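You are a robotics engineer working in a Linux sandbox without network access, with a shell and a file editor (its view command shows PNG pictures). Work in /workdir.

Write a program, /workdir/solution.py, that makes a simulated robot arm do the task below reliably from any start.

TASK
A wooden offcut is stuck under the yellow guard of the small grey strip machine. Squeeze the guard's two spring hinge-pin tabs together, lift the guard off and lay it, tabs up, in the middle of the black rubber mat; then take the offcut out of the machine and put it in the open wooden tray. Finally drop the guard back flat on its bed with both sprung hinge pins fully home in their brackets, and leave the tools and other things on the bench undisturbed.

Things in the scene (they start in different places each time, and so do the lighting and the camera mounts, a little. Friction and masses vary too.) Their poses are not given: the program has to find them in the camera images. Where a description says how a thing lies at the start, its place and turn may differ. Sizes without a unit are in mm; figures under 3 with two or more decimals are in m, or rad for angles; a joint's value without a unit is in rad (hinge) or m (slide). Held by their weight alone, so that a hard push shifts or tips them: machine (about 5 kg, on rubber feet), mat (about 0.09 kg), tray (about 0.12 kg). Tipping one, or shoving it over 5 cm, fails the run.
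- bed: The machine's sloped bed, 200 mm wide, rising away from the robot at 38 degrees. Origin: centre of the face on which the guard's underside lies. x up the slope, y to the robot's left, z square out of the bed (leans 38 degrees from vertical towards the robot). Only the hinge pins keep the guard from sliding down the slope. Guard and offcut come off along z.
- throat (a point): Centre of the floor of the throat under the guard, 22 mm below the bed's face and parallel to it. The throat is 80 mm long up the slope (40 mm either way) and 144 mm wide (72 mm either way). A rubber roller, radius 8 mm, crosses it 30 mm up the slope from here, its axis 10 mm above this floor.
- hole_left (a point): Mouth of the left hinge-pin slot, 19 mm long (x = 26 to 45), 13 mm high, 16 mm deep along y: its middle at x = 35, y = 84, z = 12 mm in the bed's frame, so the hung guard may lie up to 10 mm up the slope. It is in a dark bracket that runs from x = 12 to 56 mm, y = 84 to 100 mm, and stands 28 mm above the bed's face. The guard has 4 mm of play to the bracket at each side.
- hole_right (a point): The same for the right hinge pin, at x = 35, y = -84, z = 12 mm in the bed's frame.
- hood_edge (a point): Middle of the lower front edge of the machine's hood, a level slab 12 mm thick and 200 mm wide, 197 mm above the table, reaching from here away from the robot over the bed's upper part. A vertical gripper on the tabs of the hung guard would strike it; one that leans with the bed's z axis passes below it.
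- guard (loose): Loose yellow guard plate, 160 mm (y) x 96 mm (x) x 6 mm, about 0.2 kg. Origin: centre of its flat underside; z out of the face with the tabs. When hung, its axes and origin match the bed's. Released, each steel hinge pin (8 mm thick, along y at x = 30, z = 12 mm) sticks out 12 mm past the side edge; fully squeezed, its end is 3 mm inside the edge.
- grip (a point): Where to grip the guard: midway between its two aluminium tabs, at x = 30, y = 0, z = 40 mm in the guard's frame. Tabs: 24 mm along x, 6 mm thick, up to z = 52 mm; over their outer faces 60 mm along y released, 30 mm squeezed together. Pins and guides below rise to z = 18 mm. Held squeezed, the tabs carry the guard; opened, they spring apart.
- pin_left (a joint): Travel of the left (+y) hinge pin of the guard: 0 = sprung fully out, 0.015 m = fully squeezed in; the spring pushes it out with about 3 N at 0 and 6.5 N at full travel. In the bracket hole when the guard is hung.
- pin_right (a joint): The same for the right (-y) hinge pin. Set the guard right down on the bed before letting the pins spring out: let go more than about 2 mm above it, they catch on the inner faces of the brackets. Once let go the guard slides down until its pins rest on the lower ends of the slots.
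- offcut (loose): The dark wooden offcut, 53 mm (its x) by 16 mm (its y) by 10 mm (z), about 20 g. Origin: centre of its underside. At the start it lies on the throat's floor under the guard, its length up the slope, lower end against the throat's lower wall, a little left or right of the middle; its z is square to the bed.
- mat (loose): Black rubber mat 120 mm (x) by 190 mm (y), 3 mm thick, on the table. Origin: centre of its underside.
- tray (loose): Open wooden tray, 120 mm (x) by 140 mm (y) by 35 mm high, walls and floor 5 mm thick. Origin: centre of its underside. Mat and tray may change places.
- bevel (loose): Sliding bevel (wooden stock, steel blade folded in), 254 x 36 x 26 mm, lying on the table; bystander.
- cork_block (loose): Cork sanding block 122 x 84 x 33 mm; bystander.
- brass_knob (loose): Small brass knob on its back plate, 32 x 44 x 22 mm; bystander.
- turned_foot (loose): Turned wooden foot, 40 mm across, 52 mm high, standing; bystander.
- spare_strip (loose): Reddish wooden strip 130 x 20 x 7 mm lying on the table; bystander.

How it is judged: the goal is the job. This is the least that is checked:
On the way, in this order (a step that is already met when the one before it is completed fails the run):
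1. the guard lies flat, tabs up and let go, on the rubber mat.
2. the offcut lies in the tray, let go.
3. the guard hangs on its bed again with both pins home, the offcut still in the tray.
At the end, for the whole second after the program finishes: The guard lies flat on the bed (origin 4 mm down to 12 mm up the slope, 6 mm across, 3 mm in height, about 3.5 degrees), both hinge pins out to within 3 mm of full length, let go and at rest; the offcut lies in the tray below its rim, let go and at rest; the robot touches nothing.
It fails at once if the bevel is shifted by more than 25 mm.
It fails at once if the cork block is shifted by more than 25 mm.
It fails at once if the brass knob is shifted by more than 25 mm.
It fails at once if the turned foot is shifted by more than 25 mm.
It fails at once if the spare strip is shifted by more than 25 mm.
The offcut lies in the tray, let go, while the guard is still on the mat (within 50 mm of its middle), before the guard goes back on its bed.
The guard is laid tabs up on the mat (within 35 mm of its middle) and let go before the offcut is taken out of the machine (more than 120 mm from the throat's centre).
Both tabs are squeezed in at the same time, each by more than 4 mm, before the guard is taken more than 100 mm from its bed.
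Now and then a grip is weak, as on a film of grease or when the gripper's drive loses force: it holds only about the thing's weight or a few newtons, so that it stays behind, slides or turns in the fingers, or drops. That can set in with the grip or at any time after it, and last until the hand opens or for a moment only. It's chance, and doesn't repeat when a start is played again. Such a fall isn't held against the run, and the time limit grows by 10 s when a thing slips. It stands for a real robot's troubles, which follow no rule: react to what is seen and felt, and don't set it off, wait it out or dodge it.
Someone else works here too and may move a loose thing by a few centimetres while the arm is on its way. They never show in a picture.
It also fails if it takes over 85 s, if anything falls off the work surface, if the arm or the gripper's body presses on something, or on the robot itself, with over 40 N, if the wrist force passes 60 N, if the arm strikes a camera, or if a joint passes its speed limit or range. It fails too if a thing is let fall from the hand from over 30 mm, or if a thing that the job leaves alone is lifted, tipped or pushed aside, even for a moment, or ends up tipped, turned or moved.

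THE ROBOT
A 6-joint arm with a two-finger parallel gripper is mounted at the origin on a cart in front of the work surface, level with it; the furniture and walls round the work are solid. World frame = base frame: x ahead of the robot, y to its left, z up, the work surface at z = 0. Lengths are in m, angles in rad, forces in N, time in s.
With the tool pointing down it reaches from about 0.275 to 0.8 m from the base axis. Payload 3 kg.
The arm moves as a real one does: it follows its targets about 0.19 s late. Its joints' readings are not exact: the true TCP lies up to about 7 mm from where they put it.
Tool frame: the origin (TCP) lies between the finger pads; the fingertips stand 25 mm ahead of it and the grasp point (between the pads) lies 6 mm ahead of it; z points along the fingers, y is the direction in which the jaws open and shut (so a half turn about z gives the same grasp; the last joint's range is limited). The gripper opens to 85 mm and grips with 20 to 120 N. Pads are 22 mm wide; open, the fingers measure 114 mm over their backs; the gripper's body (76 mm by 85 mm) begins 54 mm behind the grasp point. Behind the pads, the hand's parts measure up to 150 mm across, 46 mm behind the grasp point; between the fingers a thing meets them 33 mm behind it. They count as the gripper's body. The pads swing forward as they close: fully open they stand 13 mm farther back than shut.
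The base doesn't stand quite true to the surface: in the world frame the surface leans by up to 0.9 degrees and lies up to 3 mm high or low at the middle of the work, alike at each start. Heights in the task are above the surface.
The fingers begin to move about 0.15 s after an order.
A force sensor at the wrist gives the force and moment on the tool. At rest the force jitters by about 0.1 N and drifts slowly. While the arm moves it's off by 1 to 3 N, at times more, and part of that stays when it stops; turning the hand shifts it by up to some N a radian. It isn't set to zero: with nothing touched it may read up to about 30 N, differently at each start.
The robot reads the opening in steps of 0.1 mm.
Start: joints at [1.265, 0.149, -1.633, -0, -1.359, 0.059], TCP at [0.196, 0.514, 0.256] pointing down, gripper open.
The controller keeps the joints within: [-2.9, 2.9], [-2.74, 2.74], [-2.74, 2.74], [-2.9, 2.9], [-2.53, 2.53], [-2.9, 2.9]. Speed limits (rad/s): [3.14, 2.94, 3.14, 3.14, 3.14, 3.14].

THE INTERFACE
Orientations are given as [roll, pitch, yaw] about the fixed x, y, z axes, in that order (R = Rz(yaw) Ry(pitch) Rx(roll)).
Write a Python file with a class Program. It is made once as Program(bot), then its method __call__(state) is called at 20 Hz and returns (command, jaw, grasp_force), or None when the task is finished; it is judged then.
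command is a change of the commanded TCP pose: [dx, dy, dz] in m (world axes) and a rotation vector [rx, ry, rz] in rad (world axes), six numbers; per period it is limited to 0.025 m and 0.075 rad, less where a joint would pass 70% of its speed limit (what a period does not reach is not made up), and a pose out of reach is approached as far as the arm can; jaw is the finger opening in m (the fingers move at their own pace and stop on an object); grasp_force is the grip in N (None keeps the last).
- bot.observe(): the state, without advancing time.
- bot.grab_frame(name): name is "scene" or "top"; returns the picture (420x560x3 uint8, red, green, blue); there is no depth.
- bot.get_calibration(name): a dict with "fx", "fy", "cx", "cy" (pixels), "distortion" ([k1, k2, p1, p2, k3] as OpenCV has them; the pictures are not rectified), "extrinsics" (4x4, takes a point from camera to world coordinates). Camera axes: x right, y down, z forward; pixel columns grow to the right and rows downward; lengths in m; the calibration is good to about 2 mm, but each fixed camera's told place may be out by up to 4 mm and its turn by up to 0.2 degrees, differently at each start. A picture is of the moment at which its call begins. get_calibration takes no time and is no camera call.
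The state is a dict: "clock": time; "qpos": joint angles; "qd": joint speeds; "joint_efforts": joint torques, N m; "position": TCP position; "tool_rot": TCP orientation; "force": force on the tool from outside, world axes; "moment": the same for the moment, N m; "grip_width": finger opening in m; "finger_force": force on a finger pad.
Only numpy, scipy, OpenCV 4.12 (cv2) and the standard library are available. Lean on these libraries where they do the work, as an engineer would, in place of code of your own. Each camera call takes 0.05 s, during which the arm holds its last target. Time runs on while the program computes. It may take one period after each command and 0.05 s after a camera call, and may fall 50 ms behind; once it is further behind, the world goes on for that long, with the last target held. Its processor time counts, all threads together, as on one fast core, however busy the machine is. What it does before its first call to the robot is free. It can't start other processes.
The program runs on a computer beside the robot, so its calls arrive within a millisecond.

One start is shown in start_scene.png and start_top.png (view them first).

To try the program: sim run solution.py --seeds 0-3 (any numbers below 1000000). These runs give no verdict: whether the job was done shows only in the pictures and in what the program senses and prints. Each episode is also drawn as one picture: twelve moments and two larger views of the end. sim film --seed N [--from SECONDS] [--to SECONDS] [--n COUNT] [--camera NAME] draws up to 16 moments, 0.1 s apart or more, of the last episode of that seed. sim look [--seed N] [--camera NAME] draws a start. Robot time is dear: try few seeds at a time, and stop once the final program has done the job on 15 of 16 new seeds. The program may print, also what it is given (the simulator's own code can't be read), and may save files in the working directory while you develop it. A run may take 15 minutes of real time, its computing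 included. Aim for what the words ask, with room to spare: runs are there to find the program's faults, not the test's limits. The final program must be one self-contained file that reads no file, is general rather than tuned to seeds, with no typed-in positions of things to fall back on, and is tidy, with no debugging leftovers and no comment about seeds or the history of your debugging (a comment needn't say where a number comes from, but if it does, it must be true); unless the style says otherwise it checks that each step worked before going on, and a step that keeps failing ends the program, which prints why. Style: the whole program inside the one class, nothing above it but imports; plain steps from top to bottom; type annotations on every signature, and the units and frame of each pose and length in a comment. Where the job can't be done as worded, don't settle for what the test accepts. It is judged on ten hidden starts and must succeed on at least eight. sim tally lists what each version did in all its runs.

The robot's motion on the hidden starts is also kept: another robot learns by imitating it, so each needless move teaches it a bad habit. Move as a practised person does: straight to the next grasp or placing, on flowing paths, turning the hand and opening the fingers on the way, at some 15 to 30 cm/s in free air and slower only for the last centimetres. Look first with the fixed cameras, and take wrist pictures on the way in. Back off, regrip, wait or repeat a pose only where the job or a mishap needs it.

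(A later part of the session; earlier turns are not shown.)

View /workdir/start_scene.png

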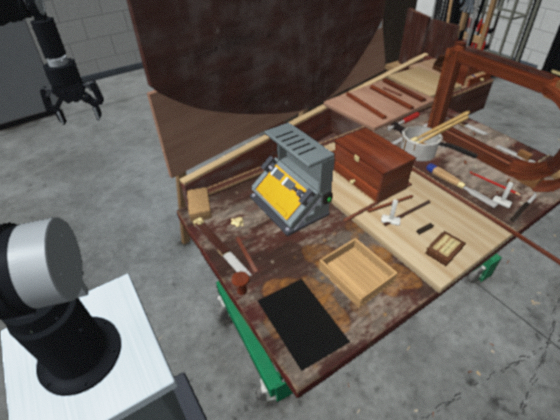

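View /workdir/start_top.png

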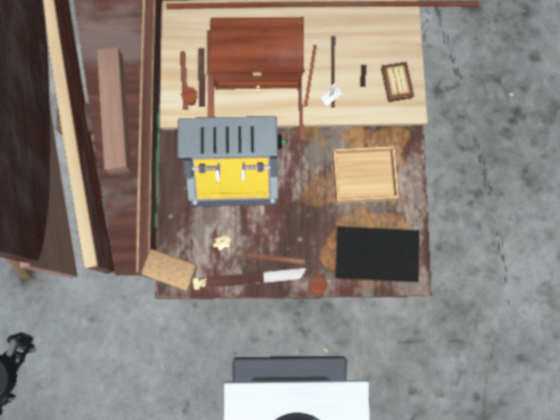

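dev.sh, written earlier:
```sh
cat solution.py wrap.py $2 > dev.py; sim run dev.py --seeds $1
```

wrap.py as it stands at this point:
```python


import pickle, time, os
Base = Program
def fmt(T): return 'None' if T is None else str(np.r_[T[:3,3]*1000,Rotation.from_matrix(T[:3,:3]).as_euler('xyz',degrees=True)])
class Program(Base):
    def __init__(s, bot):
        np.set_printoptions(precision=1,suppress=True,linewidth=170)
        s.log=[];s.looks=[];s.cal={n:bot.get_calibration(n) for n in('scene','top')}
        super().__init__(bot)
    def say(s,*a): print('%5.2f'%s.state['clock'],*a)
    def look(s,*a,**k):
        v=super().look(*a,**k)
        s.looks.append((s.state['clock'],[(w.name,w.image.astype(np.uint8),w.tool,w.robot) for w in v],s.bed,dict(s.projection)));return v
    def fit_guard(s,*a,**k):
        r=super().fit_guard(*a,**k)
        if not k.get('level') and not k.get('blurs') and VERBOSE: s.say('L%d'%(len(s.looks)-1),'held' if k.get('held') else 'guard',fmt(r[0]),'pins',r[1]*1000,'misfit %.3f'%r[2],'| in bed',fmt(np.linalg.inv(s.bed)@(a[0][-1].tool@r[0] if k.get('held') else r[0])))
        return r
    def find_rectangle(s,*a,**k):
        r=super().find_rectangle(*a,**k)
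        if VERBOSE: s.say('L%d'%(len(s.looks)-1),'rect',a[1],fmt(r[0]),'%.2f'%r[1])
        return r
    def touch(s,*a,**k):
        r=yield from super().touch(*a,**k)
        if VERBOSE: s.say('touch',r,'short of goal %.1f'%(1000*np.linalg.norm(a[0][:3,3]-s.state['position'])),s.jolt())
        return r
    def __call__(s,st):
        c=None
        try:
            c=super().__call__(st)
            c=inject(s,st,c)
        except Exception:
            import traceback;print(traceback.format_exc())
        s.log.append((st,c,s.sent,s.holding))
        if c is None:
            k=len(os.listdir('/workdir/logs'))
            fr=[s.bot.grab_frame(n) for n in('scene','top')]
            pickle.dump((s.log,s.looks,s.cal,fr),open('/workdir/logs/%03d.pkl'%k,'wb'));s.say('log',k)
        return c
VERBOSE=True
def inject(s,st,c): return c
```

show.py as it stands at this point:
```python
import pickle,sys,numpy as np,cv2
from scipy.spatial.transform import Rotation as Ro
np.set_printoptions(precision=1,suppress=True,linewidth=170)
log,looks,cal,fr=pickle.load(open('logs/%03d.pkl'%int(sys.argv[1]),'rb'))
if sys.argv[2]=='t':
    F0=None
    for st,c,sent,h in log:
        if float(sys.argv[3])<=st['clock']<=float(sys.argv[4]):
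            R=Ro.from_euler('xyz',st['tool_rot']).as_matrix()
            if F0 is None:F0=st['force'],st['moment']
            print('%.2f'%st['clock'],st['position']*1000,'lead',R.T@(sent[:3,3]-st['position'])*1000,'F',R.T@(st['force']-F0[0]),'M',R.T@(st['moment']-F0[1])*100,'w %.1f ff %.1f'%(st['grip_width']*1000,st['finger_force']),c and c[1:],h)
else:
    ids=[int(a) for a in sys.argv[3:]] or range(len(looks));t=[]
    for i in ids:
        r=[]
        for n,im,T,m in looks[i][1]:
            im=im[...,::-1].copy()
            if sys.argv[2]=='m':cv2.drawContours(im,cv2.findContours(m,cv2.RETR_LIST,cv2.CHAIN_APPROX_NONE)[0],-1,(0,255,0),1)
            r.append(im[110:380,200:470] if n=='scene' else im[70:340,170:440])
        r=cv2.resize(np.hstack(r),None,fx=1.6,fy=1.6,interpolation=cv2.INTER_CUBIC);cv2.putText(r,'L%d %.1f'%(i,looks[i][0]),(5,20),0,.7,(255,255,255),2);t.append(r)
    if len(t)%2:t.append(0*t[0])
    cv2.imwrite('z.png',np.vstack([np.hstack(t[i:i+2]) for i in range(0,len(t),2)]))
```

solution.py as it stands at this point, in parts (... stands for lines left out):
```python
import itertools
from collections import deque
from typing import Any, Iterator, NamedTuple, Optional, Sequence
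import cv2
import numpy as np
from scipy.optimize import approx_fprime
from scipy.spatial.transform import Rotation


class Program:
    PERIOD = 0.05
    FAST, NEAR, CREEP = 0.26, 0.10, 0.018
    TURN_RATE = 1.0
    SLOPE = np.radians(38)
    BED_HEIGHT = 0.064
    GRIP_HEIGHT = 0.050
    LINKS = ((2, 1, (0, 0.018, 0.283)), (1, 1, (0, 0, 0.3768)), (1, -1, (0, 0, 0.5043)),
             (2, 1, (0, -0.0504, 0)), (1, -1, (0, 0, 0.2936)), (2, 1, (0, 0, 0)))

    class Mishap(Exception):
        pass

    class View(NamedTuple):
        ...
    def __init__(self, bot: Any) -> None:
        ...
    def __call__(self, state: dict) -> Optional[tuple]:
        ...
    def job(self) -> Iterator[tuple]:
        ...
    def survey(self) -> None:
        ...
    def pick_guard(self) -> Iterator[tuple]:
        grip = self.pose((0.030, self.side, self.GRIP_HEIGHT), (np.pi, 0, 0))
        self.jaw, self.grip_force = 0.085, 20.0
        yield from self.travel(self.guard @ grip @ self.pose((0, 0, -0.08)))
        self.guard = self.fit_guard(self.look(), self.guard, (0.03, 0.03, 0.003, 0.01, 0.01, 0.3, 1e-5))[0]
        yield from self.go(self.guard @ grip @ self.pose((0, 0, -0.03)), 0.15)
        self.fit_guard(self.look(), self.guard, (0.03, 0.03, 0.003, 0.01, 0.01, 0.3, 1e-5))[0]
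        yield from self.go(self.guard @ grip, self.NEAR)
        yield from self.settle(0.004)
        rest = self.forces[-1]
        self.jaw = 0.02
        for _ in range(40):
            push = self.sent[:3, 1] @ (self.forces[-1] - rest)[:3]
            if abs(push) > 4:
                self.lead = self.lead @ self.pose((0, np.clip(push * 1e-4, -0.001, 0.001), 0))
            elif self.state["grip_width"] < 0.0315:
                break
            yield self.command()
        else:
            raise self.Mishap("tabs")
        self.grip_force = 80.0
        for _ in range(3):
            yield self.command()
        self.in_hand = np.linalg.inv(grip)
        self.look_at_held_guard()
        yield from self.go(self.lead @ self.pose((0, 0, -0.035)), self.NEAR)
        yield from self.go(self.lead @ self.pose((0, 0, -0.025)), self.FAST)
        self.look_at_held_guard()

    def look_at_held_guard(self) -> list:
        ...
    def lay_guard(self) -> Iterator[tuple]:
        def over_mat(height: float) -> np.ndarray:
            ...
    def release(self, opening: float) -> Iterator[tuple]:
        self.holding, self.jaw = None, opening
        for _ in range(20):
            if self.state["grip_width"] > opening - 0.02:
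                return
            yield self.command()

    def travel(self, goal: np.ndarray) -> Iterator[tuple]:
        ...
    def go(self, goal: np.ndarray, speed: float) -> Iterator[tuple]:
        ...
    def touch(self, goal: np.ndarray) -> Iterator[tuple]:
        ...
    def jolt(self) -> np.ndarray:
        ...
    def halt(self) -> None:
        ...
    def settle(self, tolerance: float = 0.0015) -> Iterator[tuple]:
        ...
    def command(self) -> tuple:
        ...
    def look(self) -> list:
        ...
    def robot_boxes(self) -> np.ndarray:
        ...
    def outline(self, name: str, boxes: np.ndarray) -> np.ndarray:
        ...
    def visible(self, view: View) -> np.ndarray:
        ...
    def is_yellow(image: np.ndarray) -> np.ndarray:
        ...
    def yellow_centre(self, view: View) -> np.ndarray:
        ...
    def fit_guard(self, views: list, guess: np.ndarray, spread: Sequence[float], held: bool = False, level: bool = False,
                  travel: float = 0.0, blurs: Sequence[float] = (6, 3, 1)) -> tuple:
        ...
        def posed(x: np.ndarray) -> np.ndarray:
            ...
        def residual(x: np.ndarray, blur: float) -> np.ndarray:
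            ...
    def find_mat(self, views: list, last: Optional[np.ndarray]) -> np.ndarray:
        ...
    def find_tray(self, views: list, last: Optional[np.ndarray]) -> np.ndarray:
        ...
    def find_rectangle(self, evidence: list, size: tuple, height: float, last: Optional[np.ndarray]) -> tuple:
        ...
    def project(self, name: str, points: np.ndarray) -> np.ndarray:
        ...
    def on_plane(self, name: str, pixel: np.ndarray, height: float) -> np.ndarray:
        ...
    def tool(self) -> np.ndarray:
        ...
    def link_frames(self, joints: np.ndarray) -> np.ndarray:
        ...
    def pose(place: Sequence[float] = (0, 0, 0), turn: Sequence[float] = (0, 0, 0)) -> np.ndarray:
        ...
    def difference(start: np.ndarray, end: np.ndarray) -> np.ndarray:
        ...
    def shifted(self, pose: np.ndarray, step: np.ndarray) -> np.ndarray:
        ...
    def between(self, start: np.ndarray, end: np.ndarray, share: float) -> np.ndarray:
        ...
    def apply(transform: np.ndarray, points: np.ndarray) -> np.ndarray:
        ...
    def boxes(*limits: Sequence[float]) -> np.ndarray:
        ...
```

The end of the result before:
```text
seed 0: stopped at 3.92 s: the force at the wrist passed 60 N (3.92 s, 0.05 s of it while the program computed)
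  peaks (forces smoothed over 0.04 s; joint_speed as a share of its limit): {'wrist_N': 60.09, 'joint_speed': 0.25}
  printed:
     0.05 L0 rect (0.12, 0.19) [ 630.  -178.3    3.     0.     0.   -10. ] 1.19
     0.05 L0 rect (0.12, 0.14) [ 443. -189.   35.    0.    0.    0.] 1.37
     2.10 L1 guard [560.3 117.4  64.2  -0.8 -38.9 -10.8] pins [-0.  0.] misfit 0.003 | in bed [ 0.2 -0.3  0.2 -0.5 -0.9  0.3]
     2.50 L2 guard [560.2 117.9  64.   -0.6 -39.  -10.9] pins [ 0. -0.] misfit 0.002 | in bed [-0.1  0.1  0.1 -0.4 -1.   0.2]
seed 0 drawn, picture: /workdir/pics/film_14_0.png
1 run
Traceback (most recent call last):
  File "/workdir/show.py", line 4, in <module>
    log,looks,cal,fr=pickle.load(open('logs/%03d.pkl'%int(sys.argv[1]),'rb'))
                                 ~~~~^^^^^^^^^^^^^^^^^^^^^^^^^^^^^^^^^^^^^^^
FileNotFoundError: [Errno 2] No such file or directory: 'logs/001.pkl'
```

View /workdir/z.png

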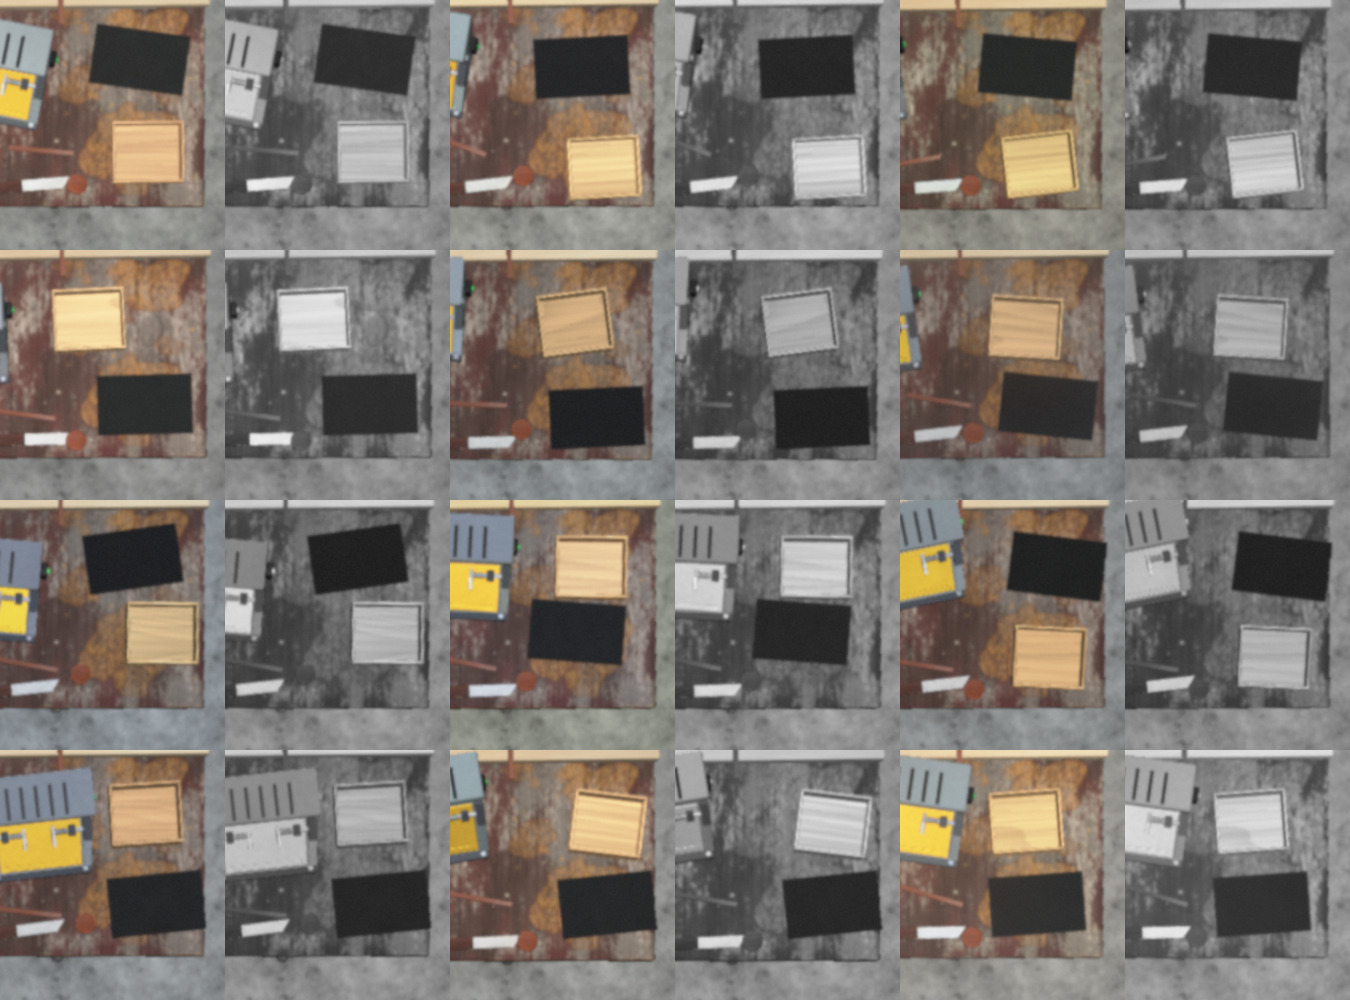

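```bash
cd /workdir; python3 - <<'E'
s=open('wrap.py').read()
s=s.replace("s.log=[];s.looks=[];s.cal={n:bot.get_calibration(n) for n in('scene','top')}","k=len(os.listdir('/workdir/logs'));s.f=open('/workdir/logs/%03d.pkl'%k,'wb',0);print('log',k);s.looks=[];s.put('cal',{n:bot.get_calibration(n) for n in('scene','top')})")
s=s.replace("    def say(","    def put(s,*a): s.f.write(pickle.dumps(a))\n    def say(")
s=s.replace("s.looks.append((s.state","s.looks.append(0);s.put('look',(s.state")
s=s.replace("s.log.append((st,c,s.sent,s.holding))","s.put('log',(st,c,s.sent,s.holding))")
a=s.index("        if c is None:");b=s.index("        return c\nVERB")
s=s[:a]+"        if c is None: s.say('end');s.look()\n"+s[b:]
open('wrap.py','w').write(s)
open('ld.py','w').write('''import pickle
def load(k):
    f=open('logs/%03d.pkl'%int(k),'rb');d={'log':[],'look':[],'cal':[]}
    try:
        while 1: a,b=pickle.load(f);d[a].append(b)
    except Exception: pass
    return d['log'],d['look'],d['cal'][0]
''')
s=open('show.py').read()
s=s.replace("log,looks,cal,fr=pickle.load(open('logs/%03d.pkl'%int(sys.argv[1]),'rb'))","from ld import load\nlog,looks,cal=load(sys.argv[1])")
open('show.py','w').write(s)
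E
sh dev.sh 0-0; python3 show.py 1 t 2.8 4.5; sim film --seed 0 --from 3.0 --to 3.9 --n 4
```

```text
seed 0: stopped at 3.94 s: the force at the wrist passed 60 N (3.94 s, 0.07 s of it while the program computed)
  peaks (forces smoothed over 0.04 s; joint_speed as a share of its limit): {'wrist_N': 60.21, 'joint_speed': 0.25}
  printed:
    log 1
     0.05 L0 rect (0.12, 0.19) [ 630.  -178.3    3.     0.     0.   -10. ] 1.19
     0.05 L0 rect (0.12, 0.14) [ 443. -189.   35.    0.    0.    0.] 1.37
     2.12 L1 guard [560.3 117.4  64.3  -0.7 -38.9 -10.8] pins [-0.  0.] misfit 0.002 | in bed [ 0.2 -0.3  0.2 -0.5 -0.9  0.3]
     2.52 L2 guard [560.2 117.8  64.2  -0.6 -39.1 -10.9] pins [ 0. -0.] misfit 0.002 | in bed [-0.   0.1  0.3 -0.4 -1.1  0.2]
seed 0 drawn, picture: /workdir/pics/film_15_0.png
1 run
2.82 [529.9 124.3 150.5] lead [ 0.   0.1 28.3] F [0. 0. 0.] M [0. 0. 0.] w 84.9 ff 0.0 (0.085, 20.0) None
2.87 [533.2 123.4 145.4] lead [ 0.6 -0.1 25.5] F [ 0.3  1.  -0.1] M [-0.3  1.   0.7] w 84.9 ff 0.0 (0.085, 20.0) None
2.92 [536.6 122.7 140.9] lead [ 0.8 -0.1 22.3] F [0.7 0.  0.9] M [0.9 0.8 0.4] w 84.9 ff 0.0 (0.085, 20.0) None
2.97 [539.7 122.  136.8] lead [ 0.8 -0.1 18.9] F [ 0.8 -0.2 -0.3] M [1.4 2.  0.1] w 84.9 ff 0.0 (0.085, 20.0) None
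3.02 [542.5 121.5 133.3] lead [ 0.8 -0.1 15.2] F [ 0.3  1.8 -0.8] M [0.7 0.1 0.1] w 84.9 ff 0.0 (0.085, 20.0) None
3.07 [545.1 121.  130.3] lead [ 0.7 -0.  11.2] F [ 0.3 -0.3  0.1] M [0.9 2.6 1.2] w 84.9 ff 0.0 (0.085, 20.0) None
3.12 [547.4 120.7 127.9] lead [0.4 0.1 7.8] F [0.2 0.1 0.6] M [1.4 1.2 0.2] w 84.9 ff 0.0 (0.085, 20.0) None
3.17 [549.1 120.3 125.9] lead [0.3 0.1 5.2] F [-0.3  0.5  0.4] M [0.9 1.8 0.6] w 84.9 ff 0.0 (0.085, 20.0) None
3.22 [550.3 120.  124.5] lead [0.2 0.  3.3] F [ 0.3  0.9 -0.2] M [1.2 1.4 1. ] w 84.9 ff 0.0 (0.02, 20.0) None
3.27 [551.  119.8 123.7] lead [ 0.1 -0.   2.2] F [ 0.5  0.3 -0.3] M [0.5 2.9 0.6] w 84.9 ff 0.0 (0.02, 20.0) None
3.32 [551.5 119.7 123.3] lead [ 0.  -0.   1.6] F [ 0.3  0.7 -0. ] M [0.6 1.6 0.9] w 84.9 ff 0.0 (0.02, 20.0) None
3.37 [551.8 119.7 123.1] lead [-0.2  0.   1.2] F [ 0.1  0.7 -0.3] M [0.8 1.  0.5] w 84.9 ff 0.0 (0.02, 20.0) None
3.42 [552.1 119.7 123.1] lead [-0.3  0.1  1.1] F [-0.   0.4 -0.6] M [ 1.6  1.7 -0.2] w 79.4 ff 0.0 (0.02, 20.0) None
3.47 [552.2 119.7 123. ] lead [-0.4  0.1  0.9] F [-0.1  0.2 -0.5] M [ 1.5  1.2 -0.1] w 72.7 ff 0.0 (0.02, 20.0) None
3.52 [552.4 119.7 123. ] lead [-0.5  0.2  0.8] F [-0.1  0.2 -0.4] M [ 1.8  0.5 -0. ] w 65.9 ff 0.0 (0.02, 20.0) None
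3.57 [552.4 119.7 123. ] lead [-0.5  0.2  0.8] F [-0.2  1.5 -7.4] M [-8.  -5.  -3.6] w 58.6 ff 3.4 (0.02, 20.0) None
3.62 [552.6 119.8 123.1] lead [-0.7  0.3  0.8] F [-0.9  0.3 -8.5] M [ -0.6 -11.3  -4.7] w 51.1 ff 4.2 (0.02, 20.0) None
3.67 [552.7 119.9 123.3] lead [-0.9  0.4  0.8] F [ -0.7   0.4 -10. ] M [ -1.  -10.4  -5.3] w 43.5 ff 5.0 (0.02, 20.0) None
3.72 [552.9 120.  123.4] lead [-1.1  0.5  0.9] F [ -0.6   0.4 -11.7] M [ -2.5 -10.4  -5.5] w 35.6 ff 5.9 (0.02, 20.0) None
3.77 [553.  119.9 123.6] lead [-1.3  0.6  1. ] F [ -1.3   5.4 -25.5] M [-86.8 -54.9 -18.4] w 29.1 ff 20.1 (0.02, 20.0) None
3.82 [553.  120.  123.6] lead [-1.3  0.7  0.9] F [ -2.    4.1 -23.7] M [-71.2 -49.9 -16.9] w 29.1 ff 20.0 (0.02, 80.0) None
3.87 [553.4 120.1 124.2] lead [-2.   0.9  1.2] F [ -6.8  12.9 -62.3] M [-236.6 -172.5  -32.1] w 25.5 ff 76.5 (0.02, 80.0) None
3.92 [553.4 120.1 124.2] lead [-2.   1.1  1.2] F [ -6.4  11.  -60.2] M [-198.2 -156.6  -28.8] w 25.5 ff 76.2 (0.02, 80.0) None
picture: /workdir/pics/part_0_0.png
```

```bash
cd /workdir; python3 - <<'E'
s=open('solution.py').read()
s=s.replace("""        for _ in range(40):
            push = self.sent[:3, 1] @ (self.forces[-1] - rest)[:3]
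            if abs(push) > 4:
                self.lead = self.lead @ self.pose((0, np.clip(push * 1e-4, -0.001, 0.001), 0))
""","""        yield from self.go(self.lead @ self.pose((0, 0, -0.006)), 0.024)
        for _ in range(40):
            push = self.sent[:3, 1] @ (self.forces[-1] - rest)[:3]
            if abs(push) > 5:
                self.lead = self.lead @ self.pose((0, np.clip(push * 4e-5, -0.0006, 0.0006), 0))
""")
s=s.replace("""        self.grip_force = 80.0
        for _ in range(3):
            yield self.command()
        self.in_hand = np.linalg.inv(grip)
        self.look_at_held_guard()
""","""        self.in_hand = np.linalg.inv(grip @ self.pose((0, 0, -0.005)))
        self.look_at_held_guard()
""")
s=s.replace("GRIP_HEIGHT = 0.050","GRIP_HEIGHT = 0.047").replace("0.10, 0.018","0.10, 0.012")
s=s.replace("""        self.holding, self.jaw = None, opening
""","""        self.holding, self.jaw = None, opening
        yield from self.go(self.lead @ self.pose((0, 0, 0.004)), 0.016)
""")
open('solution.py','w').write(s)
E
sh dev.sh 0-0; python3 show.py 2 t 3.2 10.5;python3 show.py 2 m 2 3 4 5 6 7 8 9 10 11
```

View /workdir/z.png

```text
seed 0: stopped at 11.91 s: the force at the wrist passed 60 N (11.91 s, 0.05 s of it while the program computed)
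  peaks (forces smoothed over 0.04 s; joint_speed as a share of its limit): {'wrist_N': 60.12, 'joint_speed': 0.45}
  printed:
    log 2
     0.05 L0 rect (0.12, 0.19) [ 630.  -178.3    3.     0.     0.   -10. ] 1.19
     0.05 L0 rect (0.12, 0.14) [ 443. -189.   35.    0.    0.    0.] 1.37
     2.10 L1 guard [560.2 117.4  64.3  -0.8 -38.9 -10.7] pins [-0. -0.] misfit 0.003 | in bed [ 0.2 -0.3  0.3 -0.5 -0.9  0.3]
     2.50 L2 guard [560.2 117.9  64.2  -0.6 -39.  -10.9] pins [ 0. -0.] misfit 0.002 | in bed [-0.   0.1  0.3 -0.4 -1.   0.2]
     3.80 L3 held [-31.   -2.9  49.8 180.    0.3   0.1] pins [15. 15.] misfit 0.002 | in bed [ 0.8  2.4  0.5 -0.5 -1.3  0.2]
     4.30 L4 held [-32.3  -3.9  52.  179.9  -2.5   0.3] pins [15. 15.] misfit 0.007 | in bed [-1.1  3.8 21.9 -0.7  1.5  0. ]
     6.10 L5 held [ -34.1    2.5   43.7 -179.9   -1.5    0.1] pins [15. 15.] misfit 0.002 | in bed [  76.9 -253.9   -4.8    1.3   31.2    2. ]
     6.10 L5 rect (0.12, 0.19) [626.4 -72.    3.    0.    0.  -10. ] 0.12
     7.00 L6 held [ -36.5    4.3   40.5 -179.6    0.2    0.2] pins [15. 15.] misfit 0.003 | in bed [  84.2 -207.2  -64.3    1.3   35.9    1.4]
     7.00 L6 rect (0.12, 0.19) [674.1 -66.2   3.    0.    0.  -10. ] 0.15
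     8.25 touch True short of goal 16.5 [-0.5  6.1 10.9  1.3  0.1 -0.4]
     8.30 L7 held [-34.7   8.9  42.3 179.8  -0.1  -0.9] pins [15. 15.] misfit 0.110 | in bed [  79.7 -167.9 -137.     0.9   38.3    3.1]
     9.10 L8 guard [664.1 -74.4   5.2   1.8   3.2   5.3] pins [-0.1 -0.2] misfit 0.002 | in bed [  73.3 -168.3 -132.    14.8   39.3   21.4]
seed 0 drawn, picture: /workdir/pics/film_16_0.png
1 run
3.20 [552.1 119.7 122.3] lead [0.2 0.1 3.3] F [0. 0. 0.] M [0. 0. 0.] w 84.9 ff 0.0 (0.02, 20.0) None
3.25 [552.8 119.5 121.5] lead [0.1 0.  1.7] F [ 0.4 -0.2 -0.2] M [-0.7  1.9 -0.3] w 84.9 ff 0.0 (0.02, 20.0) None
3.30 [553.3 119.4 121. ] lead [-0.   0.   0.5] F [ 0.1 -0.3 -0.1] M [-0.5  0.5 -0. ] w 84.9 ff 0.0 (0.02, 20.0) None
3.35 [553.6 119.3 120.9] lead [-0.2  0.  -0.6] F [ 0.2 -0.2 -0.4] M [ 0.2  0.1 -0.4] w 84.9 ff 0.0 (0.02, 20.0) None
3.40 [553.7 119.4 120.9] lead [-0.2  0.1 -1.7] F [ 0.1 -0.3 -0.6] M [ 0.6  0.8 -1.1] w 79.4 ff 0.0 (0.02, 20.0) None
3.45 [553.7 119.4 120.9] lead [-0.3  0.1 -2.7] F [-0.  -0.4 -0.4] M [ 0.4  0.  -0.9] w 72.7 ff 0.0 (0.02, 20.0) None
3.50 [553.7 119.4 120.9] lead [-0.3  0.1 -3.5] F [ 0.  -0.5 -0.4] M [ 0.4 -0.3 -0.9] w 65.9 ff 0.0 (0.02, 20.0) None
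3.55 [553.7 119.4 121. ] lead [-0.3  0.2 -4. ] F [-0.4  0.5 -7.2] M [-5.8 -9.1 -3.6] w 58.6 ff 3.4 (0.02, 20.0) None
3.60 [553.7 119.4 121. ] lead [-0.3  0.1 -4.4] F [ 0.2 -0.6 -8.4] M [ 0.6  7.4 -5.1] w 51.1 ff 4.2 (0.02, 20.0) None
3.65 [553.6 119.4 121.2] lead [-0.4  0.1 -4.4] F [-0.8 -0.4 -9.9] M [  0.1 -10.2  -6.7] w 43.5 ff 5.0 (0.02, 20.0) None
3.70 [553.5 119.5 121.8] lead [-0.7  0.2 -3.9] F [ -3.9  -0.3 -10.9] M [ -1.7 -73.   -7.1] w 35.6 ff 5.9 (0.02, 20.0) None
3.75 [553.5 119.4 122.6] lead [-1.1  0.1 -5.8] F [ -4.6  -1.9 -14.8] M [ 10.4 -95.2 -11.6] w 28.9 ff 20.4 (0.02, 20.0) None
3.90 [553.2 118.3 123.7] lead [-1.8 -1.1 -7.3] F [-1.6 -0.2  2. ] M [ -0.1 -27.9  -0.4] w 28.8 ff 19.8 (0.02, 20.0) None
3.95 [553.  118.  124.3] lead [ -2.1  -1.4 -10.1] F [-1.8 -0.4  2. ] M [ -2.8 -28.7  -0.2] w 28.8 ff 19.8 (0.02, 20.0) None
4.00 [552.7 118.4 125.6] lead [ -2.6  -1.1 -13.1] F [-2.2 -0.7  1.6] M [ -0.4 -29.2  -0.3] w 28.8 ff 19.8 (0.02, 20.0) None
4.05 [552.1 119.1 127.5] lead [ -3.2  -0.5 -16.1] F [-1.  -0.7  1.9] M [  2.5 -25.4  -1.1] w 28.8 ff 19.8 (0.02, 20.0) None
4.10 [550.5 119.8 129.5] lead [ -3.1  -0.2 -18.5] F [-1.  -0.3  2.1] M [  1.3 -25.3  -0.9] w 28.8 ff 19.8 (0.02, 20.0) None
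4.15 [548.2 120.4 131.7] lead [ -2.6  -0.1 -21.5] F [-1.2 -0.   2.4] M [  2.1 -26.2  -0.6] w 28.8 ff 19.8 (0.02, 20.0) None
4.20 [545.3 121.  134.3] lead [ -1.9  -0.1 -25.2] F [-0.5 -0.   1.9] M [  1.1 -27.6   0.5] w 28.8 ff 19.8 (0.02, 20.0) None
4.25 [542.2 121.7 137.5] lead [ -2.4   6.2 -33.4] F [-0.7  0.4  1.8] M [  0.9 -26.7   0.2] w 28.8 ff 19.8 (0.02, 20.0) None
4.40 [532.9 124.1 149.5] lead [ -3.4  12.9 -23.2] F [-2.  -0.6  0.6] M [ -0.3 -27.6  -0.5] w 28.8 ff 19.9 (0.02, 20.0) None
4.45 [530.7 124.6 152.6] lead [ -4.9  21.3 -23.8] F [-1.1 -1.9  2.9] M [  8.  -22.6  -0.3] w 28.8 ff 19.8 (0.02, 20.0) None
4.50 [527.1 123.5 155.6] lead [ -6.   29.9 -21.7] F [-1.5 -1.5  2.6] M [  9.9 -24.7   0.6] w 28.8 ff 19.8 (0.02, 20.0) None
4.55 [522.2 120.6 159. ] lead [ -6.9  38.7 -16.7] F [-1.  -1.3  3.4] M [ -6.4 -22.3  -0.4] w 28.8 ff 19.8 (0.02, 20.0) None
4.60 [516.7 117.7 162.6] lead [ -7.5  47.2 -11.3] F [-1.2 -2.1  1.6] M [ 10.5 -28.3   0.7] w 28.8 ff 19.8 (0.02, 20.0) None
4.65 [511.6 113.  165.8] lead [-8.4 54.1 -6.7] F [-1.1 -1.6  1.9] M [ 10.9 -24.8   0.5] w 28.8 ff 19.9 (0.02, 20.0) None
4.70 [507.  105.8 168. ] lead [-9.3 58.5 -3.5] F [-1.1 -0.1  0.7] M [  9.6 -20.9   0.4] w 28.8 ff 19.8 (0.02, 20.0) None
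4.75 [502.6  96.4 168.9] lead [-9.9 61.1 -1.6] F [-1.1  0.3  0.5] M [  4.8 -20.8   0.1] w 28.8 ff 19.8 (0.02, 20.0) None
4.80 [498.3  85.8 169. ] lead [-10.1  62.4  -0.5] F [-2.1 -0.1  2. ] M [  3.5 -18.9   0.3] w 28.8 ff 19.8 (0.02, 20.0) None
4.85 [494.2  74.4 168.7] lead [-10.3  63.    0.1] F [-1.2  0.3  2.7] M [  1.  -16.5   0.3] w 28.8 ff 19.8 (0.02, 20.0) None
4.90 [490.1  62.7 168.1] lead [-10.4  63.2   0.5] F [-0.   0.3  2. ] M [  0.8 -15.4   0.4] w 28.8 ff 19.8 (0.02, 20.0) None
4.95 [486.1  50.9 167.4] lead [-10.5  63.4   0.7] F [-0.5 -0.8  2.4] M [ -0.3 -12.5   1.4] w 28.8 ff 19.8 (0.02, 20.0) None
5.00 [481.9  38.9 166.5] lead [-10.4  63.3   0.8] F [0.3 0.2 2.8] M [ 0.3 -9.4  1.5] w 28.8 ff 19.8 (0.02, 20.0) None
5.05 [477.3  26.7 164.9] lead [-9.6 63.1  0.5] F [-1.  -0.   2.7] M [-0.3 -5.5  0.5] w 28.8 ff 19.8 (0.02, 20.0) None
5.10 [472.   14.5 162.6] lead [-5.9 61.3  1. ] F [-3.1 -0.7  2.8] M [ 0.9 -3.6  0.8] w 28.8 ff 19.8 (0.02, 20.0) None
5.15 [466.5   2.3 159.9] lead [ 0.4 58.2  2.1] F [-4.5  1.   3.1] M [-1.8 -5.9  1.3] w 28.8 ff 19.8 (0.02, 20.0) None
5.20 [461.7  -9.5 158.1] lead [ 7.8 54.2  4.5] F [-1.6  1.4  4. ] M [-2.6 -7.1  0.8] w 28.8 ff 19.8 (0.02, 20.0) None
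5.25 [458.4 -20.9 157.7] lead [15.7 49.6  8.1] F [-1.6  2.3  2.7] M [ -6.9 -14.6   1.5] w 28.8 ff 19.9 (0.02, 20.0) None
5.30 [457.2 -31.6 159.1] lead [23.2 44.6 13.4] F [-0.8  0.4  3.2] M [-4.  -1.9  2.1] w 28.8 ff 19.9 (0.02, 20.0) None
5.35 [458.  -41.7 160.4] lead [31.3 39.4 18.6] F [-0.9 -0.   1.2] M [-5.9  0.6  1.7] w 28.8 ff 19.9 (0.02, 20.0) None
5.40 [460.7 -51.  161.1] lead [38.3 35.1 22.3] F [-3.3 -0.8  3.2] M [-7.5  0.2  1.8] w 28.8 ff 19.9 (0.02, 20.0) None
5.45 [465.4 -59.5 161.3] lead [43.9 32.  24.6] F [-2.   0.2  1.7] M [-6.   1.3  1.9] w 28.8 ff 19.9 (0.02, 20.0) None
5.50 [472.2 -67.3 161.2] lead [47.8 30.1 25.7] F [-2.3  1.   1.9] M [-4.8  4.6  1.9] w 28.8 ff 19.9 (0.02, 20.0) None
5.55 [480.8 -74.5 161. ] lead [50.3 29.  26. ] F [-0.8 -1.   0.9] M [-1.9 10.7  2.3] w 28.8 ff 19.9 (0.02, 20.0) None
5.60 [490.6 -81.4 160.6] lead [51.9 28.4 25.8] F [-1.  -0.8  1.9] M [-1.7 14.6  2.7] w 28.8 ff 19.9 (0.02, 20.0) None
5.65 [500.9 -88.  160.2] lead [53.  28.2 25.2] F [-1.3 -0.3  1.8] M [-2.6 18.1  3.4] w 28.8 ff 19.9 (0.02, 20.0) None
5.70 [511.7 -94.5 159.6] lead [53.7 28.2 24.4] F [-0.1  0.1  2.2] M [-2.6 22.2  3. ] w 28.8 ff 19.9 (0.02, 20.0) None
5.75 [ 522.6 -101.   159.1] lead [54.3 28.3 23.5] F [0.2 0.5 2.5] M [-1.2 24.5  3. ] w 28.8 ff 19.9 (0.02, 20.0) None
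5.80 [ 533.6 -107.3  158.5] lead [54.7 28.4 22.6] F [ 0.6 -0.3  2.9] M [-2.3 26.3  2.6] w 28.8 ff 19.9 (0.02, 20.0) None
5.85 [ 544.8 -113.7  158. ] lead [55.  28.6 21.7] F [-0.1 -0.   3.8] M [-1.6 30.   3.3] w 28.8 ff 19.9 (0.02, 20.0) None
5.90 [ 556.  -120.1  157.6] lead [55.3 28.7 20.9] F [0.2 1.6 2.1] M [-3.  31.2  3.4] w 28.8 ff 19.9 (0.02, 20.0) None
5.95 [ 567.2 -126.5  157.1] lead [55.5 28.9 20. ] F [ 1.7 -0.8  2.6] M [-1.7 35.8  4.3] w 28.8 ff 19.9 (0.02, 20.0) None
6.00 [ 578.5 -132.9  156.7] lead [55.6 29.  19.1] F [ 1.2 -1.8  2.6] M [-1.7 37.8  4.4] w 28.8 ff 19.9 (0.02, 20.0) None
6.05 [ 589.8 -139.3  156.2] lead [60.9 28.2 21.2] F [-0.  -0.7  3.2] M [-1.8 39.6  4.6] w 28.8 ff 19.9 (0.02, 20.0) None
6.20 [ 620.1 -156.7  153.9] lead [34.7 15.1 14.8] F [1.6 0.3 3.2] M [-8.1 64.4  5.3] w 28.8 ff 20.0 (0.02, 20.0) None
6.25 [ 626.  -160.1  152.5] lead [31.7  9.9 15.2] F [-1.3  0.2  3.7] M [-3.1 44.1  4.3] w 28.8 ff 19.9 (0.02, 20.0) None
6.30 [ 632.3 -163.   151.8] lead [26.1  3.4 16.6] F [-1.4  1.1  3.5] M [-4.2 45.1  4.6] w 28.8 ff 19.9 (0.02, 20.0) None
6.35 [ 639.6 -165.4  151.1] lead [17.5 -4.3 18.3] F [0.  0.6 2.5] M [-7.9 54.5  4.6] w 28.8 ff 20.0 (0.02, 20.0) None
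6.40 [ 646.5 -166.8  149.5] lead [  9.5 -11.1  19.4] F [ 0.9 -0.9  4. ] M [ 0.5 65.1  5.7] w 28.8 ff 20.0 (0.02, 20.0) None
6.45 [ 651.3 -167.8  146.7] lead [  3.7 -17.8  19.7] F [ 1.3 -0.6  3.8] M [-5.1 67.1  3.8] w 28.8 ff 20.0 (0.02, 20.0) None
6.50 [ 654.  -167.1  143.2] lead [  0.2 -23.2  19.4] F [-0.1  1.   4. ] M [-11.5  64.2   5.4] w 28.8 ff 20.0 (0.02, 20.0) None
6.55 [ 655.3 -164.1  139.2] lead [ -1.6 -26.5  18.8] F [-0.   1.5  4.2] M [-10.2  65.3   4.7] w 28.8 ff 20.0 (0.02, 20.0) None
6.60 [ 655.7 -159.2  135.4] lead [ -2.2 -28.1  18.4] F [-0.3  0.8  5.1] M [-7.7 57.2  5.7] w 28.8 ff 19.9 (0.02, 20.0) None
6.65 [ 656.5 -153.3  132.8] lead [ -3.1 -28.6  19.3] F [ 0.7 -0.   4.6] M [-5.2 52.9  5.4] w 28.8 ff 19.9 (0.02, 20.0) None
6.70 [ 658.3 -147.1  130.8] lead [ -5.  -28.7  20.7] F [ 2.2 -0.5  2.6] M [-2.9 58.3  4.9] w 28.8 ff 20.0 (0.02, 20.0) None
6.75 [ 660.1 -140.6  127.9] lead [ -6.8 -28.5  21.2] F [0.9 0.1 3.2] M [-3.  63.9  5.3] w 28.8 ff 20.0 (0.02, 20.0) None
6.80 [ 660.8 -133.8  124. ] lead [ -7.4 -28.2  20.7] F [ 0.3 -0.1  4.1] M [ 0.7 62.1  4.6] w 28.8 ff 20.0 (0.02, 20.0) None
6.85 [ 660.5 -127.4  119.6] lead [ -7.  -28.4  19.7] F [ 1.7 -0.5  2.9] M [-1.3 59.6  5.9] w 28.8 ff 20.0 (0.02, 20.0) None
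6.90 [ 659.9 -121.   115.1] lead [ -6.3 -28.8  18.7] F [-0.3 -0.2  2. ] M [-3.3 58.9  5.7] w 28.8 ff 19.9 (0.02, 20.0) None
6.95 [ 659.6 -114.5  110.9] lead [ -4.7 -32.8  21.1] F [-0.1 -0.2  3.4] M [-3.1 57.1  5.4] w 28.8 ff 19.9 (0.02, 20.0) None
7.10 [659.3 -97.  100.4] lead [  0.2 -19.5  13.9] F [ 0.4 -1.5  3.7] M [ 6.2 59.7  6.2] w 28.8 ff 19.9 (0.02, 20.0) None
7.15 [659.4 -93.5  98.4] lead [  2.9 -19.   14.9] F [ 0.4 -0.7  2.6] M [-6.6 56.1  4.9] w 28.8 ff 20.0 (0.02, 20.0) None
7.20 [660.1 -89.6  96.2] lead [  5.8 -17.2  15.7] F [ 0.3 -0.3  3. ] M [-3.8 62.8  5.1] w 28.8 ff 20.0 (0.02, 20.0) None
7.25 [660.7 -85.7  92.7] lead [  9.8 -14.4  15.1] F [1.8 9.6 2.8] M [-224.8   91.2  -40. ] w 28.8 ff 22.0 (0.02, 20.0) None
7.30 [660.5 -83.   88. ] lead [ 14.4 -13.1  13.2] F [1.2 3.8 2.9] M [-53.1  47.8  37.1] w 28.8 ff 20.5 (0.02, 20.0) None
7.35 [661.1 -80.5  83.5] lead [ 18.1 -11.7  11.5] F [ 3.3 17.1  1. ] M [-362.1   97.5  -64. ] w 28.8 ff 24.6 (0.02, 20.0) None
7.40 [663.6 -79.6  80.2] lead [ 19.8 -11.6  10.9] F [ 0.  16.   0.2] M [-342.3   44.9  -73.7] w 28.8 ff 27.4 (0.02, 20.0) None
7.45 [667.3 -78.6  77.4] lead [ 20.1 -11.3  10.8] F [-0.2 16.2  1.1] M [-360.4   49.3  -86.2] w 28.8 ff 30.7 (0.02, 20.0) None
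7.50 [671.6 -77.8  74.6] lead [ 19.7 -10.9  10.9] F [-0.8 15.7  0.8] M [-338.7   24.6  -96.8] w 28.8 ff 33.6 (0.02, 20.0) None
7.55 [676.1 -77.1  71.8] lead [ 19.3 -10.7  10.8] F [ 1.1 16.1  1.5] M [-350.9   43.6  -99.6] w 28.8 ff 35.7 (0.02, 20.0) None
7.60 [680.1 -76.4  68.9] lead [ 19.3 -10.6  10.7] F [ 0.3 16.3  2.1] M [-359.5   32.5 -108.8] w 28.8 ff 37.3 (0.02, 20.0) None
7.65 [683.3 -75.6  65.9] lead [ 19.5 -10.3  10. ] F [-4.2 14.9  1. ] M [-301.   -47.6  -96.6] w 28.8 ff 39.1 (0.02, 20.0) None
7.70 [686.3 -74.8  62.7] lead [19.3 -9.7  8.8] F [-6.8 11.6  0.7] M [-247.2 -110.2  -99. ] w 28.8 ff 41.1 (0.02, 20.0) None
7.75 [690.8 -74.   59.9] lead [16.9 -8.8  7.6] F [-0.1 11.5  5. ] M [-272.1   74.1  -84.5] w 28.8 ff 40.8 (0.02, 20.0) None
7.80 [694.5 -73.3  56.9] lead [14.7 -7.8  6. ] F [-7.1 12.1  1.4] M [-269.6 -101.1 -121.3] w 28.8 ff 42.8 (0.02, 20.0) None
7.85 [698.  -72.7  54.4] lead [12.  -6.8  4.4] F [-0.1 12.4  1.6] M [-275.7   20.  -126.2] w 28.8 ff 43.9 (0.02, 20.0) None
7.90 [701.2 -72.4  52.3] lead [ 8.9 -6.   2.9] F [-3.5 12.6  1.4] M [-280.9  -47.7 -119.1] w 28.8 ff 44.9 (0.02, 20.0) None
7.95 [703.2 -72.1  50.2] lead [ 6.9 -5.4  1.5] F [-1.5 14.2 -0.6] M [-283.3  -14.9 -128.9] w 28.8 ff 45.7 (0.02, 20.0) None
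8.00 [705.2 -72.   48.8] lead [ 5.  -4.9  0.7] F [-1.1 12.7 -2. ] M [-235.3   -2.6 -111.8] w 28.8 ff 45.6 (0.02, 20.0) None
8.05 [706.8 -71.9  47.9] lead [0. 0. 0.] F [-1.6 13.  -6. ] M [-265.6  -36.8 -116.2] w 28.8 ff 45.8 (0.02, 20.0) None
8.10 [707.8 -71.7  47.4] lead [-0.9  0.4 -0.5] F [-1.  11.2 -7.5] M [-240.5  -24.7  -87.9] w 28.8 ff 45.9 (0.02, 20.0) None
8.15 [708.1 -71.7  47.1] lead [-1.2  0.5 -0.8] F [ -1.2  11.5 -11.4] M [-243.5  -27.9  -89.8] w 28.8 ff 46.4 (0.02, 20.0) None
8.20 [708.  -71.7  47.1] lead [-1.2  0.4 -0.8] F [ -2.3   9.8 -10.8] M [-209.9  -45.6  -87.1] w 28.8 ff 46.1 (0.02, 20.0) None
8.25 [708.1 -71.9  47.2] lead [-1.2  0.3 -0.3] F [ -3.2   7.  -10.6] M [-146.6  -62.9  -82.1] w 28.8 ff 45.7 (0.08, 20.0) None
8.40 [708.  -72.1  47.1] lead [-1.2  0.   0.1] F [  0.1   4.  -14.9] M [-84.8  -0.6 -76.2] w 28.8 ff 46.6 (0.08, 20.0) None
8.45 [708.  -72.1  47.1] lead [-1.2  0.   0.6] F [  0.1   3.2 -15.2] M [-73.   -0.4 -76.9] w 28.8 ff 46.7 (0.08, 20.0) None
8.50 [708.  -72.1  47.1] lead [-1.2  0.   1.2] F [  0.1   3.1 -15. ] M [-70.2  -1.8 -76.9] w 28.8 ff 46.6 (0.08, 20.0) None
8.55 [707.7 -72.   46.6] lead [-0.9  0.1  1.4] F [ 1.8  0.6 -0.2] M [ -7.3  75.8 -14.9] w 34.7 ff 5.7 (0.08, 20.0) None
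8.60 [707.3 -71.8  46. ] lead [-0.5  0.2  1.3] F [3.3 0.2 2.5] M [ -2.  105.  -18.8] w 42.0 ff 4.9 (0.08, 20.0) None
8.65 [707.1 -71.7  45.5] lead [-0.2  0.2  1.2] F [2.8 0.6 3.3] M [ -4.8 100.1 -17.1] w 49.5 ff 4.1 (0.08, 20.0) None
8.70 [706.7 -71.7  45. ] lead [0.1 0.2 1. ] F [2.  0.2 3.2] M [ -7.   87.2 -14.7] w 56.9 ff 3.3 (0.08, 20.0) None
8.75 [706.6 -71.8  44.8] lead [ 0.2  0.1 -1.3] F [2.4 1.4 1.5] M [-19.1  75.8   5.3] w 64.2 ff 0.3 (0.08, 20.0) None
8.80 [706.4 -71.7  44.6] lead [ 0.4  0.2 -5.9] F [ 0.8 -0.4  1.7] M [-1.8 60.7  6.9] w 71.2 ff 0.0 (0.08, 20.0) None
8.85 [706.3 -71.6  44.5] lead [  0.5   0.3 -12.7] F [ 0.3 -1.1  1.8] M [ 2.8 58.3  6. ] w 77.9 ff 0.0 (0.08, 20.0) None
8.90 [706.3 -71.6  44.5] lead [  0.5   0.3 -21.6] F [ 0.4 -0.6  1.8] M [ 0.4 60.2  7.2] w 79.9 ff 0.0 (0.08, 20.0) None
8.95 [706.3 -71.7  44.7] lead [  0.5   0.2 -32.5] F [-0.4  0.2  2.8] M [-2.6 57.7  5.9] w 80.0 ff 0.0 (0.08, 20.0) None
9.00 [706.4 -71.7  46.7] lead [  0.4   0.2 -43.8] F [0.8 0.2 2.1] M [-1.2 61.7  6.8] w 80.0 ff 0.0 (0.08, 20.0) None
9.05 [705.2 -71.6  51.1] lead [ -4.9   1.  -59.6] F [-0.1  0.3  2.4] M [-0.3 61.1  6.2] w 80.0 ff 0.0 (0.08, 20.0) None
9.20 [704.2 -71.7  77.1] lead [-10.4   1.4 -40.3] F [0.9 0.6 1.5] M [-0.9 59.7  6.6] w 80.0 ff 0.0 (0.08, 20.0) None
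9.25 [705.6 -71.7  85.2] lead [-20.1   2.6 -36.9] F [ 1.6 -0.5  1.6] M [-0.  65.9  6.8] w 80.0 ff 0.0 (0.08, 20.0) None
9.30 [705.7 -71.8  94.4] lead [-30.7   4.  -30.3] F [1.2 0.  2.5] M [-0.1 65.8  6.6] w 80.0 ff 0.0 (0.08, 20.0) None
9.35 [704.2 -71.7 104.7] lead [-41.9   5.5 -20.7] F [ 2.3 -0.7  1.2] M [ 0.6 68.   6.8] w 80.0 ff 0.0 (0.08, 20.0) None
9.40 [699.1 -71.4 113.4] lead [-49.7   6.6 -12.6] F [ 0.5 -0.1 -0.8] M [ 0.2 68.   6.3] w 80.0 ff 0.0 (0.08, 20.0) None
9.45 [690.6 -71.  119.6] lead [-54.    7.4  -7. ] F [ 1.3 -0.7 -0.4] M [ 0.1 61.8  6.4] w 80.0 ff 0.0 (0.08, 20.0) None
9.50 [681.  -70.5 123.5] lead [-57.4   8.   -4. ] F [ 0.3 -0.6  0.6] M [ 0.1 60.9  6.1] w 80.0 ff 0.0 (0.08, 20.0) None
9.55 [670.4 -69.9 125.9] lead [-59.7   8.7  -2.7] F [ 1.5 -0.7  2.2] M [-0.8 58.3  5.4] w 80.0 ff 0.0 (0.08, 20.0) None
9.60 [658.4 -69.3 127.3] lead [-60.6   9.3  -2.4] F [ 3.1  0.4 -0.6] M [-1.4 56.5  5.9] w 80.0 ff 0.0 (0.08, 20.0) None
9.65 [645.9 -68.5 128.3] lead [-61.    9.9  -2.5] F [2.2 0.3 1.2] M [-0.2 53.4  5.6] w 80.0 ff 0.0 (0.08, 20.0) None
9.70 [633.9 -68.  129.2] lead [-61.9  10.4  -2.9] F [49.1 -8.6 15.1] M [ 20.  526.4 345.3] w 80.0 ff 0.0 (0.08, 20.0) None
9.75 [623.9 -68.2 131.3] lead [-64.9  10.5  -2.8] F [17.   1.7  5.3] M [-45.3 213.9 116.7] w 80.0 ff 0.0 (0.08, 20.0) None
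9.80 [611.8 -68.3 132.6] lead [-65.9  10.1  -3. ] F [18.6  2.5  3.5] M [-56.8 230.7 122.7] w 80.0 ff 0.0 (0.08, 20.0) None
9.85 [598.4 -68.2 133.1] lead [-65.5   9.9  -3.5] F [17.4  1.4  1.7] M [-25.4 218.8 123.1] w 80.0 ff 0.0 (0.08, 20.0) None
9.90 [585.2 -67.9 133.5] lead [-65.2   9.9  -4.3] F [15.9 -0.1  3.5] M [-21.5 216.6 122.6] w 80.0 ff 0.0 (0.08, 20.0) None
9.95 [572.3 -67.4 133.9] lead [-65.2  10.1  -5.2] F [16.4  0.8  3.7] M [-32.9 215.2 120.4] w 80.0 ff 0.0 (0.08, 20.0) None
10.00 [559.4 -67.  134.3] lead [-65.2  10.2  -6. ] F [17.   0.3  3.8] M [-38.1 214.9 121.3] w 80.0 ff 0.0 (0.08, 20.0) None
10.05 [546.4 -66.7 134.7] lead [-65.   10.3  -6.8] F [16.8  0.8  2.7] M [-37.3 211.6 118.4] w 80.0 ff 0.0 (0.08, 20.0) None
10.10 [533.4 -66.4 135.2] lead [-62.7   7.7  -7.2] F [18.2  3.4  2.6] M [-48.9 209.5 116.8] w 80.0 ff 0.0 (0.08, 20.0) None
10.15 [520.  -66.1 135.4] lead [-57.8   2.4  -7.1] F [6.9 3.9 3.6] M [-70.2 133.7  78.3] w 80.0 ff 0.0 (0.08, 20.0) None
10.20 [505.9 -65.7 135.2] lead [-50.1  -5.4  -6.6] F [-1.5 -0.2  1.4] M [-12.4  33.4   3.2] w 80.0 ff 0.0 (0.08, 20.0) None
10.25 [492.1 -63.9 134.5] lead [-40.  -14.4  -5.9] F [-2.8 -0.7  0.5] M [-1.4 31.8  3.3] w 80.0 ff 0.0 (0.08, 20.0) None
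10.30 [480.7 -61.2 134.2] lead [-30.2 -24.5  -4.6] F [-0.1  1.   0.4] M [-5.8 31.8  4.3] w 80.0 ff 0.0 (0.08, 20.0) None
10.35 [472.2 -57.3 134.6] lead [-20.9 -35.6  -2.7] F [-0.6  1.7  1.8] M [-6.6 29.5  3.7] w 80.0 ff 0.0 (0.08, 20.0) None
10.40 [466.1 -51.9 135.2] lead [-13.8 -44.7  -0.9] F [-1.1 -0.1  0.1] M [-6.7 29.5  3.5] w 80.0 ff 0.0 (0.08, 20.0) None
10.45 [462.4 -44.5 135.8] lead [ -8.7 -51.5   0.6] F [-1.3 -0.5  1.1] M [-5.6 27.4  3.4] w 80.0 ff 0.0 (0.08, 20.0) None
10.50 [460.8 -35.9 136.3] lead [ -5.3 -56.6   1.6] F [-9.7 35.9 -9.1] M [-422.8  -90.5  -15.6] w 80.0 ff 0.0 (0.08, 20.0) None
Traceback (most recent call last):
  File "/workdir/show.py", line 17, in <module>
    for n,im,T,m in looks[i][1]:
                    ~~~~~^^^
IndexError: list index out of range
```

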